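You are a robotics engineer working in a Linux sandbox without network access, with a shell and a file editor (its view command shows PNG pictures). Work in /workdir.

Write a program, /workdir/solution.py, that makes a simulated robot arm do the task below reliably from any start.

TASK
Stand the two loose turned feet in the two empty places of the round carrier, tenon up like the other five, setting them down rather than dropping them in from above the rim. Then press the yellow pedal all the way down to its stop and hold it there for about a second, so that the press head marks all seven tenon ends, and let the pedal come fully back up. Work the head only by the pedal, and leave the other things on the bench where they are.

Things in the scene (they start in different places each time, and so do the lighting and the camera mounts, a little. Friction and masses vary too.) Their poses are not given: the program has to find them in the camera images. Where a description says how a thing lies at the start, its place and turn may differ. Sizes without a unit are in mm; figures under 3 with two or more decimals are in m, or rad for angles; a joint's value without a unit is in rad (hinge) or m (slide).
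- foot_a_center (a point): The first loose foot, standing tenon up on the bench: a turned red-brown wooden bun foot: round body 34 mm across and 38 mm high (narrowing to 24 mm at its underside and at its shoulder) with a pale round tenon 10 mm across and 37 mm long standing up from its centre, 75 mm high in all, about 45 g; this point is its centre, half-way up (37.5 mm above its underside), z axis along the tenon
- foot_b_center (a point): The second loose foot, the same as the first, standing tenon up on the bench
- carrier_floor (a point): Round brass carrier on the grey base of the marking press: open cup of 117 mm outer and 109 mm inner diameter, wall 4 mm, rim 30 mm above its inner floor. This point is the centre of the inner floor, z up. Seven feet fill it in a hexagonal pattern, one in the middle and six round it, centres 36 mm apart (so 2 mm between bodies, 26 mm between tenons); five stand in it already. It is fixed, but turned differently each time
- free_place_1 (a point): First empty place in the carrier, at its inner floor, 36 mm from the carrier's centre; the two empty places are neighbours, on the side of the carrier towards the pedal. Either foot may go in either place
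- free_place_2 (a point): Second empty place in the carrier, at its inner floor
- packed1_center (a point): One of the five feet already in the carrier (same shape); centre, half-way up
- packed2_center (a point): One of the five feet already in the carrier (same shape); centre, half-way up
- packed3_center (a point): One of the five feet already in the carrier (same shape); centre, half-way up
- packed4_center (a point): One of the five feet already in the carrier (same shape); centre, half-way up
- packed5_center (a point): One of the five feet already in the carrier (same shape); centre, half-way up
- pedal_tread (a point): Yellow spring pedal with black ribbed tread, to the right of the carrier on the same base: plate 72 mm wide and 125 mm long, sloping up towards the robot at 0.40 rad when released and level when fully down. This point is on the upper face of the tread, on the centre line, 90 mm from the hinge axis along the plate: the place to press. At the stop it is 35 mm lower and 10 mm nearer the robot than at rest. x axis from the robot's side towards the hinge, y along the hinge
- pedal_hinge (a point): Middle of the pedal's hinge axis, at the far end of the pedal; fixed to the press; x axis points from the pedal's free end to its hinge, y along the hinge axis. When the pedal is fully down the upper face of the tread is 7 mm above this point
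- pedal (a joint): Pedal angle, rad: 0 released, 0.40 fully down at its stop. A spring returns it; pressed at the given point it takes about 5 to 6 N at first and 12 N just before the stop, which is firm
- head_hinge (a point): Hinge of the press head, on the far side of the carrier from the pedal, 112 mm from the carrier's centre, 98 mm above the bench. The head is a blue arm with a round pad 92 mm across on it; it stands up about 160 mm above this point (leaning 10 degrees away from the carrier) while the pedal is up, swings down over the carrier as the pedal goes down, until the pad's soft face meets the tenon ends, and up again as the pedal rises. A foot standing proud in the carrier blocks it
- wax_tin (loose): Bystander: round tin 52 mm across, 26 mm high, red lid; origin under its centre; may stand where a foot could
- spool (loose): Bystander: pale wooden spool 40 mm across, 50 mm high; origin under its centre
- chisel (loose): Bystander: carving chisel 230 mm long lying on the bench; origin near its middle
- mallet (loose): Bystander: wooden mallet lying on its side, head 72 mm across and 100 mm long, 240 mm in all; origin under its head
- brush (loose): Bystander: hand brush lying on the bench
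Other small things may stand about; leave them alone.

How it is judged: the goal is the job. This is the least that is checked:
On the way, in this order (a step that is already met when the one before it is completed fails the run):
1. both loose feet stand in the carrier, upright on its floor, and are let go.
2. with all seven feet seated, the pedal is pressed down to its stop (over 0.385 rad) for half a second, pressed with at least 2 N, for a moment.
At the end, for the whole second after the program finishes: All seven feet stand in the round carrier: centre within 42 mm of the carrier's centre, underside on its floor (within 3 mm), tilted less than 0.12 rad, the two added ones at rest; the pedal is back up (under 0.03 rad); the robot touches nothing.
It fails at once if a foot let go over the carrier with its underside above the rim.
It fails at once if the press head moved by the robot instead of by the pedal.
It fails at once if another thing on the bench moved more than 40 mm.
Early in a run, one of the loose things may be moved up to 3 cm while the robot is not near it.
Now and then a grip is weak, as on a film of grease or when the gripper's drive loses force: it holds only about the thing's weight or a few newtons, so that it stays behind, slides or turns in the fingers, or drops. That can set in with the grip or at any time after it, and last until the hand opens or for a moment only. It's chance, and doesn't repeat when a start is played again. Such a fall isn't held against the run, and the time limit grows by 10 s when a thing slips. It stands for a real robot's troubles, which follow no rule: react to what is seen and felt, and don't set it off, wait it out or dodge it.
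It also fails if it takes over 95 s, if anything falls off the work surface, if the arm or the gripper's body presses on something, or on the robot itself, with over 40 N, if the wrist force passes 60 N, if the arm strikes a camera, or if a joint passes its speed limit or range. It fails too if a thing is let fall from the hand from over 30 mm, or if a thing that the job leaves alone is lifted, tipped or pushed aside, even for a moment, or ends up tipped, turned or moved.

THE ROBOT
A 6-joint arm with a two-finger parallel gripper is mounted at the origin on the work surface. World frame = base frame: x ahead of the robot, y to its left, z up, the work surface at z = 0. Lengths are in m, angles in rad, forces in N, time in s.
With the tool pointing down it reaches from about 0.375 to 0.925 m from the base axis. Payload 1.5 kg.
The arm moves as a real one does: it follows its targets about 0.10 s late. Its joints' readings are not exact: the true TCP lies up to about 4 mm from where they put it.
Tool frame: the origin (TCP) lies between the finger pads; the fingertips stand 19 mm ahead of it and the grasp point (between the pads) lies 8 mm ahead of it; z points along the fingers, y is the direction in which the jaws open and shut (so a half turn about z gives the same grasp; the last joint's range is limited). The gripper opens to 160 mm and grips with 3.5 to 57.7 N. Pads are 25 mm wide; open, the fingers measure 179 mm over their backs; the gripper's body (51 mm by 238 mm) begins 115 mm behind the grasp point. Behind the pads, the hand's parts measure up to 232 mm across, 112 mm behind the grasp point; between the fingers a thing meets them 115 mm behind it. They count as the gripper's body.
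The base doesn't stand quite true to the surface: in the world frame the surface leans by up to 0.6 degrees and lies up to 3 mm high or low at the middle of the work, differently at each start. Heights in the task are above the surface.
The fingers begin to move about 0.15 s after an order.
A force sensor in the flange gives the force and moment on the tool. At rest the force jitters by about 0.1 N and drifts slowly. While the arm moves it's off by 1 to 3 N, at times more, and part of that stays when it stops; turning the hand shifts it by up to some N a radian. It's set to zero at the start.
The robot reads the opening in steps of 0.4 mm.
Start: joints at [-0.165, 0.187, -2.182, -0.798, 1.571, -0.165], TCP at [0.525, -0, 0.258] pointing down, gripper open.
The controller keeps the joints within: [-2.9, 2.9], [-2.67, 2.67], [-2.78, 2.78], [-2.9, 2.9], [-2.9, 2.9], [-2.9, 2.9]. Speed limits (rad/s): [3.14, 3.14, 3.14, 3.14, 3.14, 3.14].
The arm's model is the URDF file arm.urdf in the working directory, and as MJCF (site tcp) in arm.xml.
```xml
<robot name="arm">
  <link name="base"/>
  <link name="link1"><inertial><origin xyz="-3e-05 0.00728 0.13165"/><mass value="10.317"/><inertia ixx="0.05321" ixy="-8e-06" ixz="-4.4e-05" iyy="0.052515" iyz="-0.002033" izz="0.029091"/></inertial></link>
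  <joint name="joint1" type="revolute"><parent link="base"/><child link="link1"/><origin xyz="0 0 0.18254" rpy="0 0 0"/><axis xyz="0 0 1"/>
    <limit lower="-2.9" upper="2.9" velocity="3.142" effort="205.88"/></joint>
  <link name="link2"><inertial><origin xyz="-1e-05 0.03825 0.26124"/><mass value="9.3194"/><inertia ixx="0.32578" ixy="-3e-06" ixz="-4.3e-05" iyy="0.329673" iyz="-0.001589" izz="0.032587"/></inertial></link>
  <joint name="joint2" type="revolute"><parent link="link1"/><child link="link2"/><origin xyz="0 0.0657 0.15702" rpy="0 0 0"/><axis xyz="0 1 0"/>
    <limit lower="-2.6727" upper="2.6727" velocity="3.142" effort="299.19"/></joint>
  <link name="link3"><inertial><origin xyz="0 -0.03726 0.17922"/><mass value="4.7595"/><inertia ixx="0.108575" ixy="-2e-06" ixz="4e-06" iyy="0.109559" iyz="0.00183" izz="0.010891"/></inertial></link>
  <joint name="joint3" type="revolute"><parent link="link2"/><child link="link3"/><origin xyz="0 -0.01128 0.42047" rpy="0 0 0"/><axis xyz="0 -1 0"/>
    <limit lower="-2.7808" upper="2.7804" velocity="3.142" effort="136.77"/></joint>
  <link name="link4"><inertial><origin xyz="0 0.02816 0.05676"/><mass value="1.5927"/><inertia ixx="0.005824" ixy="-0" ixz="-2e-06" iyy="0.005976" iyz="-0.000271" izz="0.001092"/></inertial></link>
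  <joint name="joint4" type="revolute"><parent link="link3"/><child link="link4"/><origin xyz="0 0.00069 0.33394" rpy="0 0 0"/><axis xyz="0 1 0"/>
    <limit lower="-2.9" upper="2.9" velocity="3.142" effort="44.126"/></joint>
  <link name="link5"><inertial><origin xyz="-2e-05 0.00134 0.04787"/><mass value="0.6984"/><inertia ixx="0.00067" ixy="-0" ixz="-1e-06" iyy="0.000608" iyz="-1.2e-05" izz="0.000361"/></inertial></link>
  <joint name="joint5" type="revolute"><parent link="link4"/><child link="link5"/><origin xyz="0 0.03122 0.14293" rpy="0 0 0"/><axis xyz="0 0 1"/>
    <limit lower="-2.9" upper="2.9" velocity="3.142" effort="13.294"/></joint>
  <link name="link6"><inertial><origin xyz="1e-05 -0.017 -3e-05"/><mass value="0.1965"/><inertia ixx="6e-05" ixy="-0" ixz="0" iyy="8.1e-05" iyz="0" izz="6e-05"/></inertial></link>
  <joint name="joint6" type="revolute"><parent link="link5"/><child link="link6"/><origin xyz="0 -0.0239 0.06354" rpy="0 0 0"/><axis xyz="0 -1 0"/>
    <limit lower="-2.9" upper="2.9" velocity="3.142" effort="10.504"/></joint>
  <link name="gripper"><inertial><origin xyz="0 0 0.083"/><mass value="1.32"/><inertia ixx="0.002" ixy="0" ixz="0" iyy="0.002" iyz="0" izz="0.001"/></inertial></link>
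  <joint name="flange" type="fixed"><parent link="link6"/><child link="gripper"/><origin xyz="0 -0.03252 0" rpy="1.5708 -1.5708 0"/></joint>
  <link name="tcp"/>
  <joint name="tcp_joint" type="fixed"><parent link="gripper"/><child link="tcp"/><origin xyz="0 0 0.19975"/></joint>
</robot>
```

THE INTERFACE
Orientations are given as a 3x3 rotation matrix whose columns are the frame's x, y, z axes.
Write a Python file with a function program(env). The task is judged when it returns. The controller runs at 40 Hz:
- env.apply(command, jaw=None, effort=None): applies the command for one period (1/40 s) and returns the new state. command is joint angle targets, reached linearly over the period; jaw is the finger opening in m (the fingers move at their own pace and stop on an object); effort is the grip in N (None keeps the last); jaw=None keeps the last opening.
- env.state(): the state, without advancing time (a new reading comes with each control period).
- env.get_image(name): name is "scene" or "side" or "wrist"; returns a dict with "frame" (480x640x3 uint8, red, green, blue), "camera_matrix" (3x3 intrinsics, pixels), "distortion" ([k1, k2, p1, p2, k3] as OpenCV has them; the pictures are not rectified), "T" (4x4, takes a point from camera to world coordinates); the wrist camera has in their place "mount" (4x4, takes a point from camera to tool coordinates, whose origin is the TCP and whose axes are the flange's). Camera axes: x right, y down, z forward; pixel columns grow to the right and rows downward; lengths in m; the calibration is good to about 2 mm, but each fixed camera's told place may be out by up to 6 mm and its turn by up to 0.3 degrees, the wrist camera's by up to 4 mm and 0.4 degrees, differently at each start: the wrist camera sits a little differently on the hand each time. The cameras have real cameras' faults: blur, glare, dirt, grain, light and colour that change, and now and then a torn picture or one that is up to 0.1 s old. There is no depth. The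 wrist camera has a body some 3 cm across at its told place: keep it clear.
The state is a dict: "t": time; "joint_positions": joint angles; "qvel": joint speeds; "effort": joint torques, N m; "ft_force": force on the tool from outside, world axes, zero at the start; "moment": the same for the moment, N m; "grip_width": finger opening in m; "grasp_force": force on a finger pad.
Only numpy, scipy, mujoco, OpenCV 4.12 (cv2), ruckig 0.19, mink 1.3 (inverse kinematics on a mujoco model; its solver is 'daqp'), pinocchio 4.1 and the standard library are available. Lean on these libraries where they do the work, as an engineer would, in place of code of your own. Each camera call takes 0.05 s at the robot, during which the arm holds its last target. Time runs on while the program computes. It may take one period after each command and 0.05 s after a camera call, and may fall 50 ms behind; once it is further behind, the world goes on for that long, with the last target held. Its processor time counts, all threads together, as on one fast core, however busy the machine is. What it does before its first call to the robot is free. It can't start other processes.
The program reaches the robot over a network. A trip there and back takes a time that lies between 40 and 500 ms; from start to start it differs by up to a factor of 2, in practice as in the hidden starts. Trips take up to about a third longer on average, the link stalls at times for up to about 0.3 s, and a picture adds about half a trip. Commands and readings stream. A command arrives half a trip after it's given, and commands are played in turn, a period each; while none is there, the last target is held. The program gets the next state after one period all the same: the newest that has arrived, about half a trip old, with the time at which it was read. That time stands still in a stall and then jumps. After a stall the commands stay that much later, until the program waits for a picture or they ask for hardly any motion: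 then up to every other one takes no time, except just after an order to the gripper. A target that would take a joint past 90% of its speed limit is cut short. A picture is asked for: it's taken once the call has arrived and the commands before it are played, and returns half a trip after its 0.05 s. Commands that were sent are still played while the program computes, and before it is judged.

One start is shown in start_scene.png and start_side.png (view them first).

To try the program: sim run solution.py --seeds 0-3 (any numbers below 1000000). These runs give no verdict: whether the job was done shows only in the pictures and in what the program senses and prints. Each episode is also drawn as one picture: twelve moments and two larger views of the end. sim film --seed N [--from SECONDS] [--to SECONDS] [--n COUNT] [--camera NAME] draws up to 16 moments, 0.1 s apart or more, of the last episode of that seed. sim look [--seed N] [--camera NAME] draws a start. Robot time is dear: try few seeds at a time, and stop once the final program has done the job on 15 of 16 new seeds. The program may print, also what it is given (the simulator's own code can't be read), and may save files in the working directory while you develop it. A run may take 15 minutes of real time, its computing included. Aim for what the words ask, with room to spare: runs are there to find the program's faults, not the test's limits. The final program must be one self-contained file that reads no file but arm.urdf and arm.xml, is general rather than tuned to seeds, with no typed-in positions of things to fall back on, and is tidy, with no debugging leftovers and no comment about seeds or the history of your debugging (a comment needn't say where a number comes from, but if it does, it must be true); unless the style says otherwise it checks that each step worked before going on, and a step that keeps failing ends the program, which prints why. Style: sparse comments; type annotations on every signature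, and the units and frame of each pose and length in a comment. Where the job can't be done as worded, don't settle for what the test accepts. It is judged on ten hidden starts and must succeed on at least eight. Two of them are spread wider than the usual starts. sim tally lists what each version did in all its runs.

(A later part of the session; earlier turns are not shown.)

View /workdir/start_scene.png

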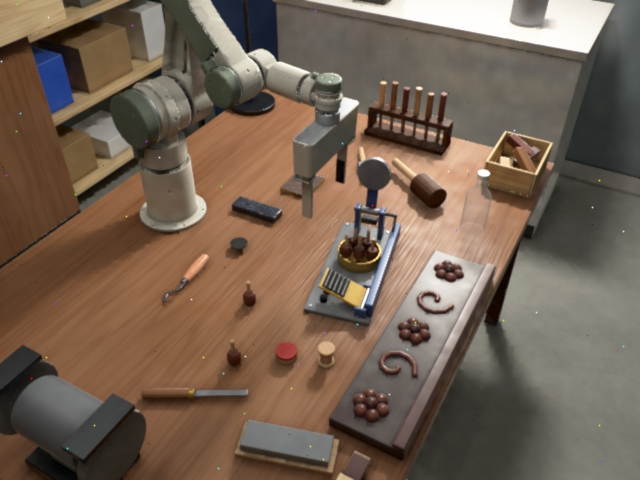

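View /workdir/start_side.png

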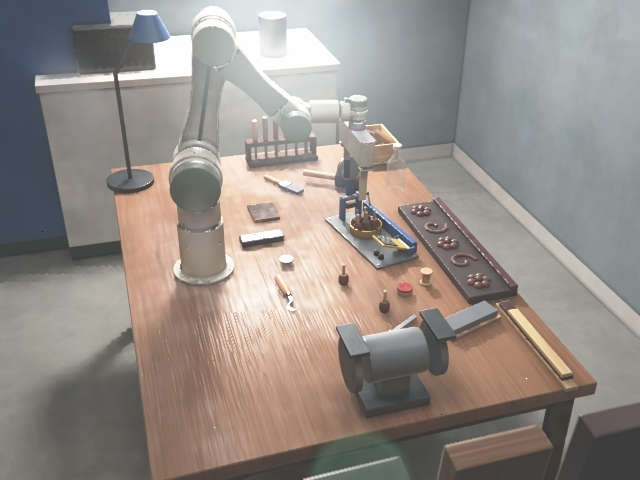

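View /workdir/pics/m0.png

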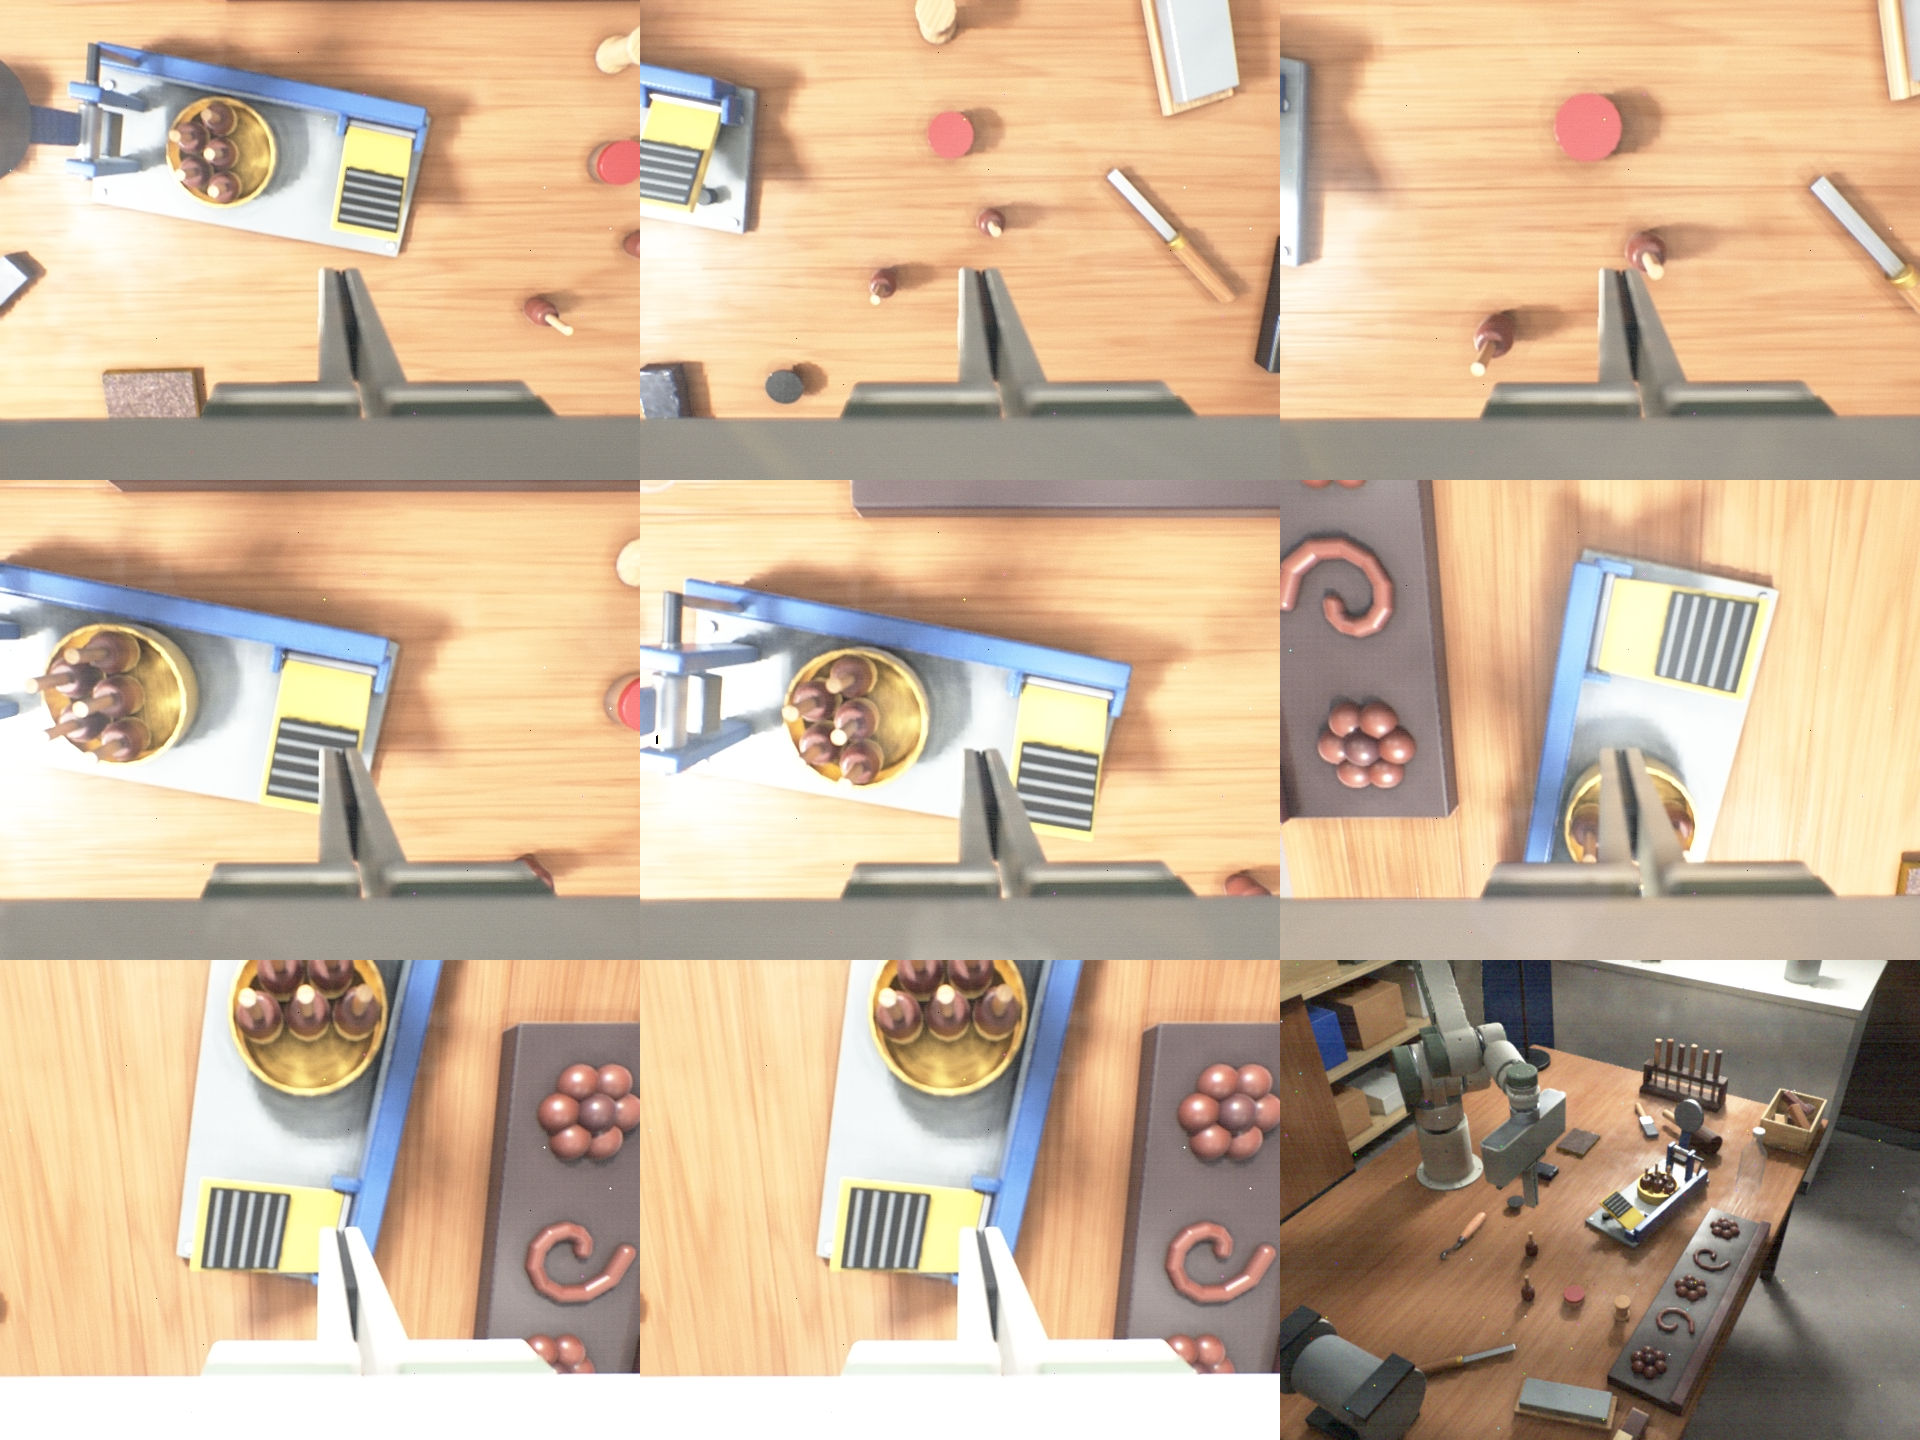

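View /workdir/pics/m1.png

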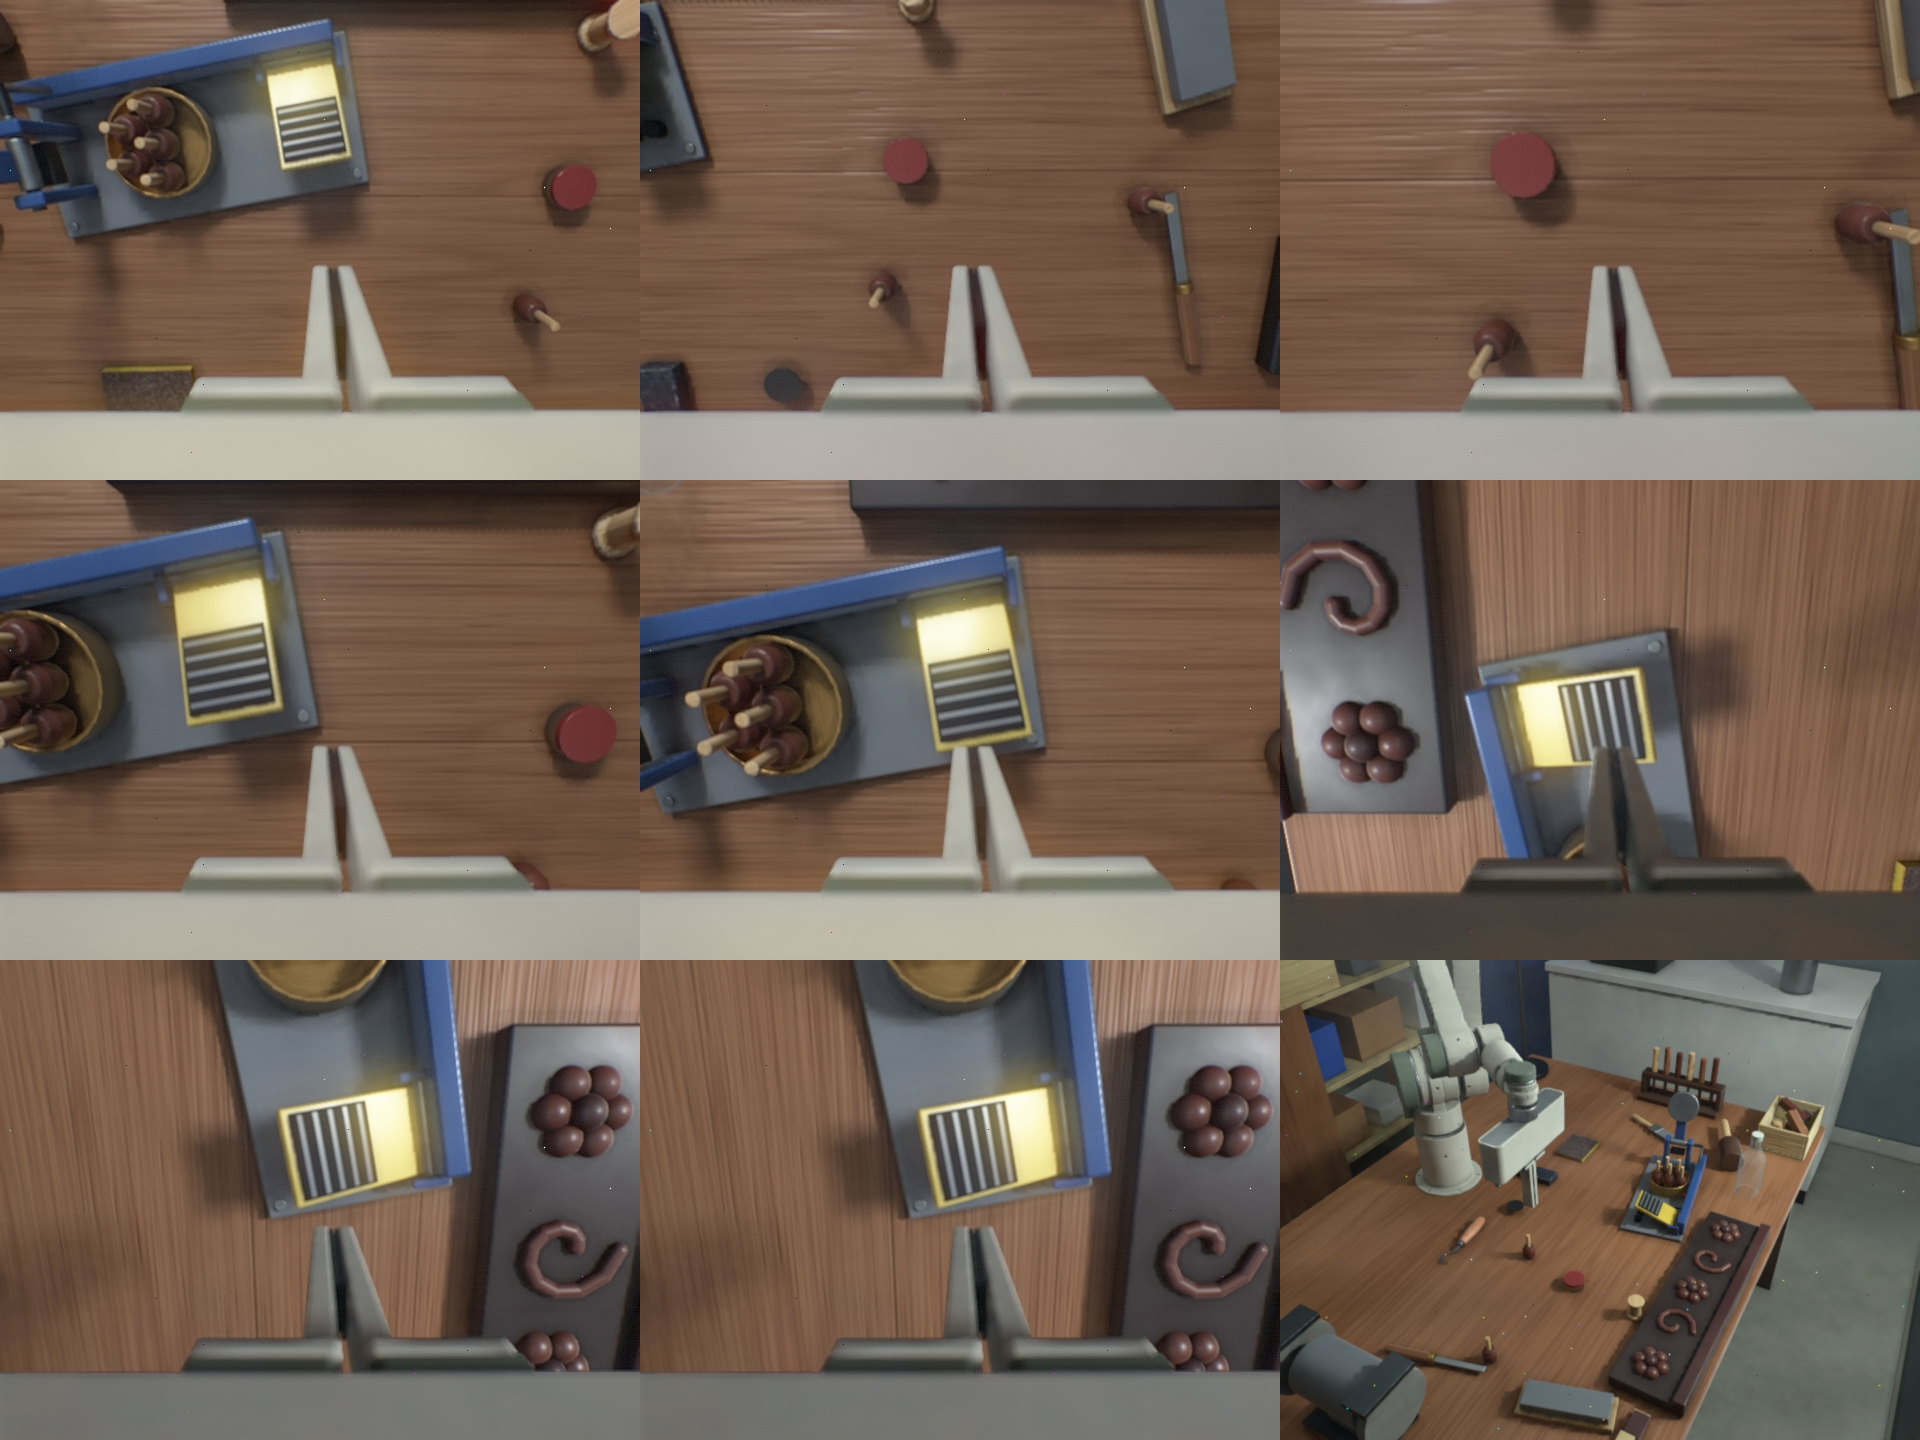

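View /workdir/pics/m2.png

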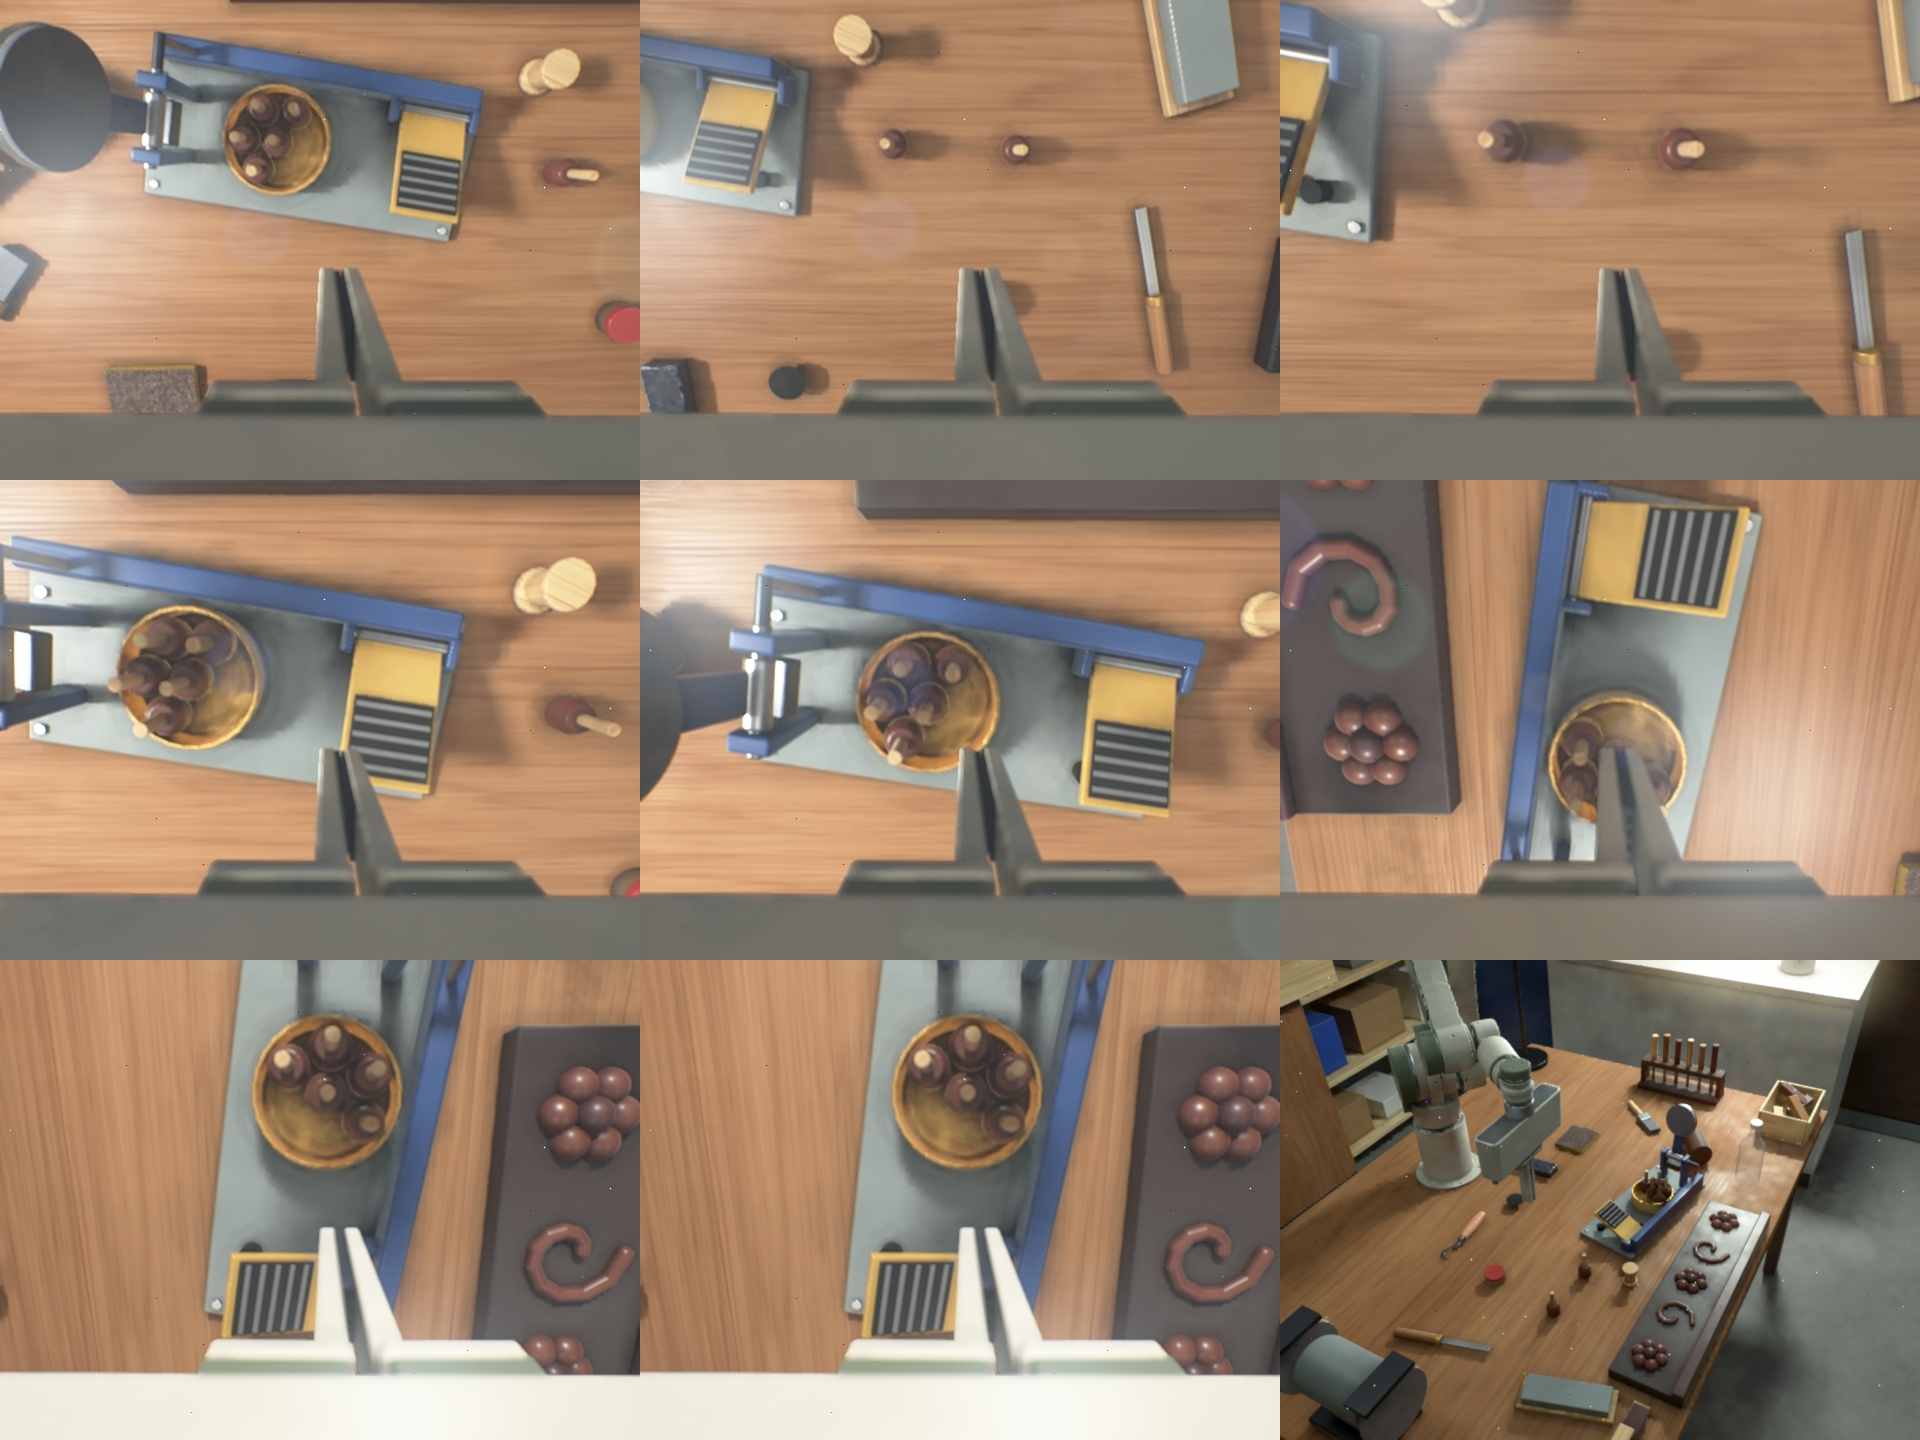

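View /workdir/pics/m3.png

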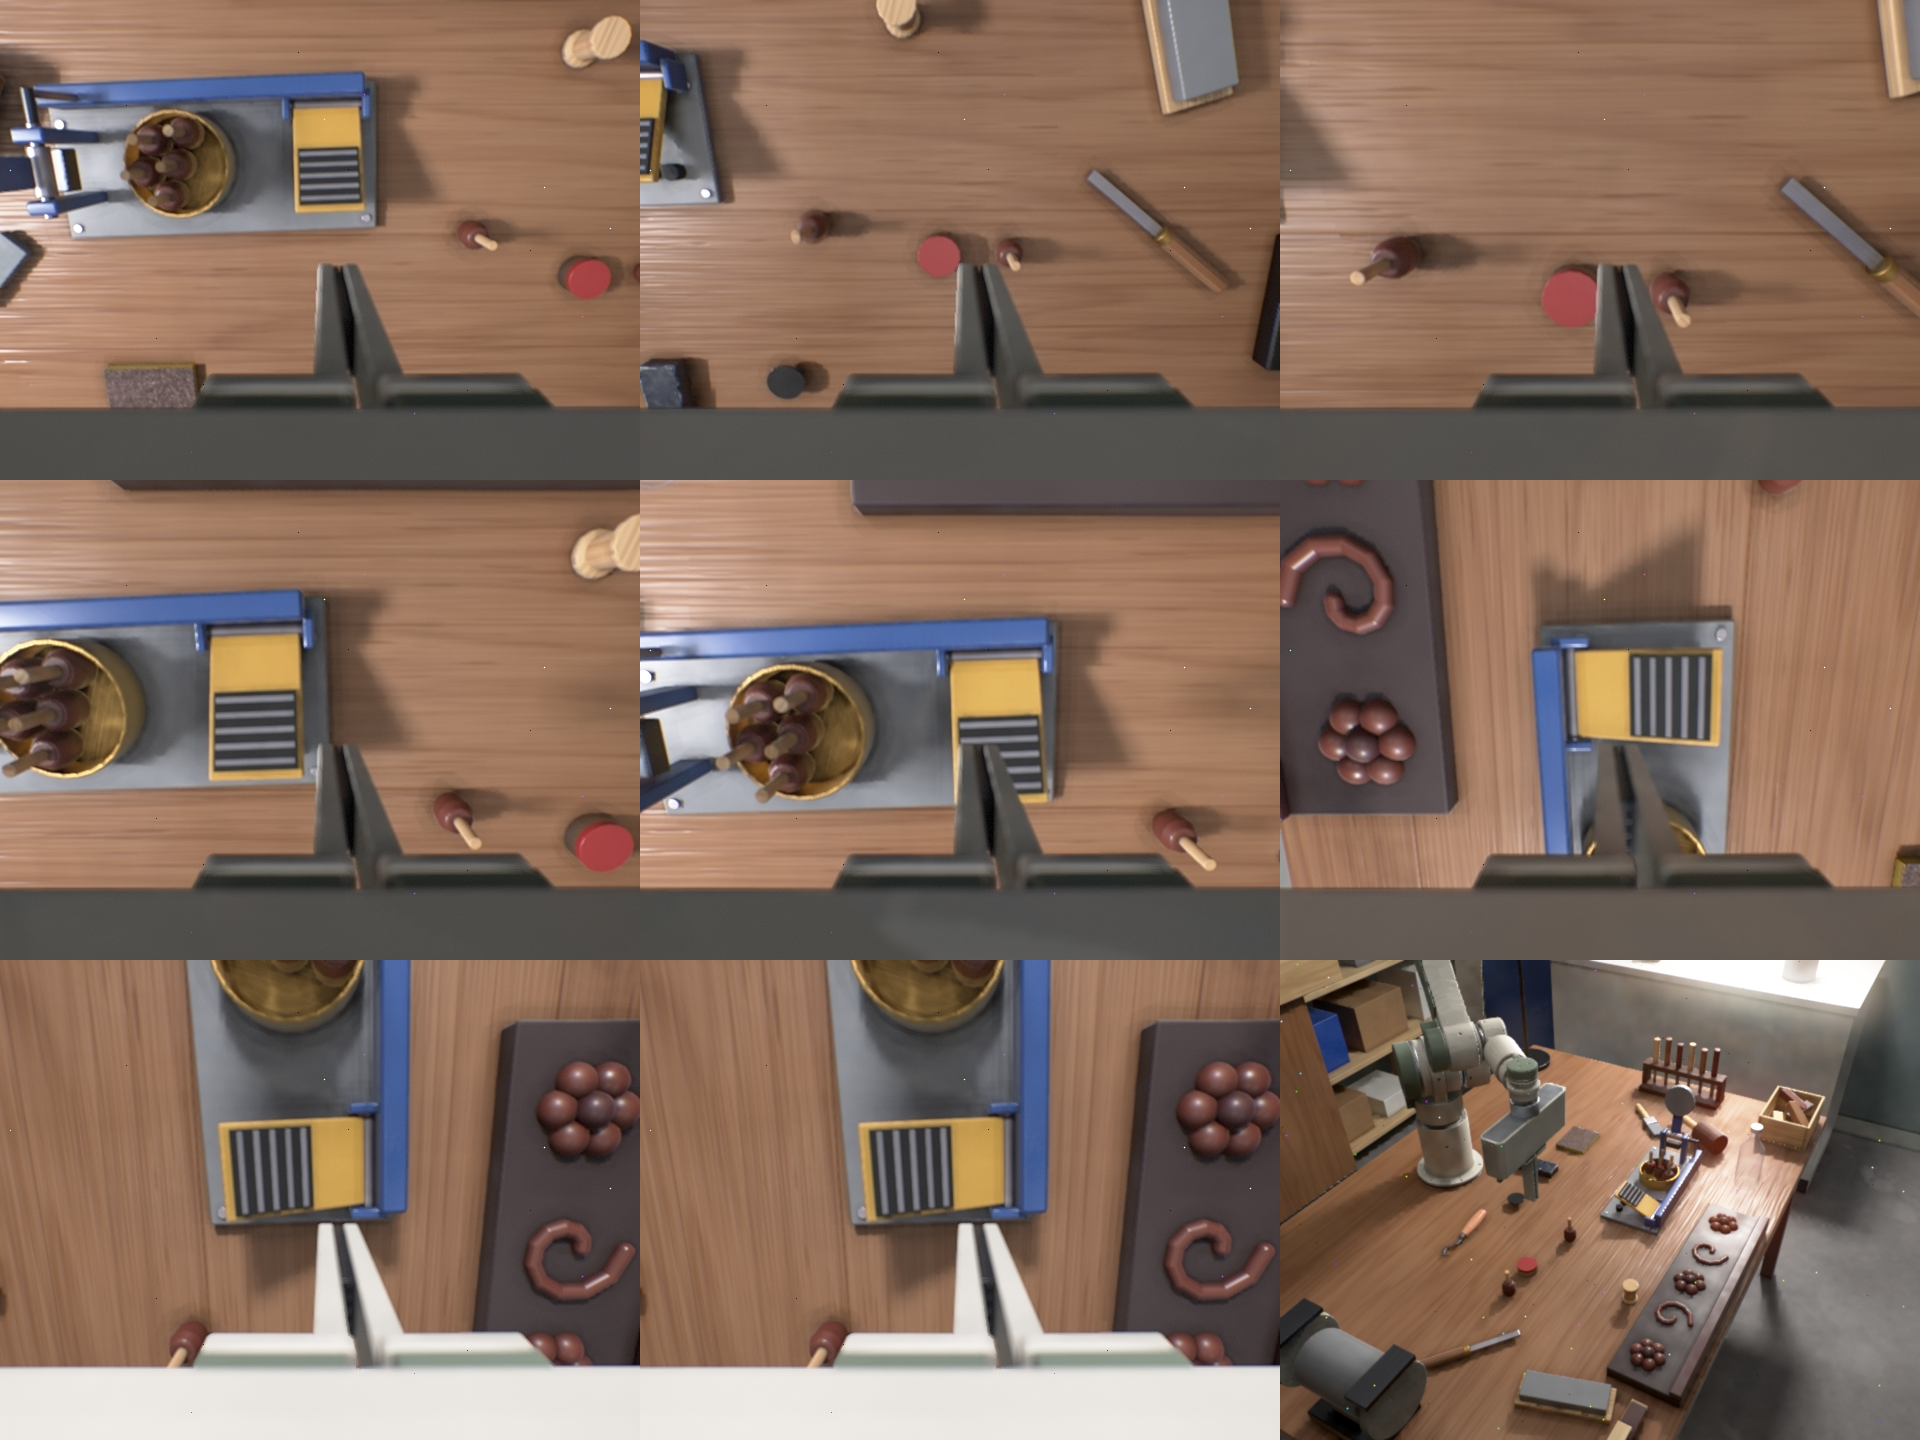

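```bash
cd /workdir; cat > v1.py <<'E'
import pickle,numpy as np,cv2
S=[[s for s in pickle.load(open(f'data/s_{n}.pkl','rb'))[0] if s['name']=='wrist'] for n in [33421,64628,21288,10334]]
def crop(k,i,x,y,r,f): 
    im=cv2.copyMakeBorder(S[k][i]['frame'][...,::-1],200,200,200,200,0); return cv2.resize(im[y-r+200:y+r+200,x-r+200:x+r+200],None,fx=f,fy=f,interpolation=cv2.INTER_CUBIC)
a=np.hstack([crop(0,3,212,345,48,5),crop(1,3,595,225,48,5),crop(2,4,580,238,48,5),crop(3,5,540,358,48,5)])
b=np.hstack([crop(0,7,310,60,80,3),crop(2,7,328,130,80,3),crop(2,5,290,220,80,3),crop(1,5,130,225,80,3)])
c=np.hstack([crop(0,7,270,265,80,3),crop(1,7,350,190,80,3),crop(3,7,290,210,80,3),crop(2,5,480,260,80,3)])
cv2.imwrite('pics/z.png',np.vstack([a,b,c]))
E
python3 v1.py
```

View /workdir/pics/z.png

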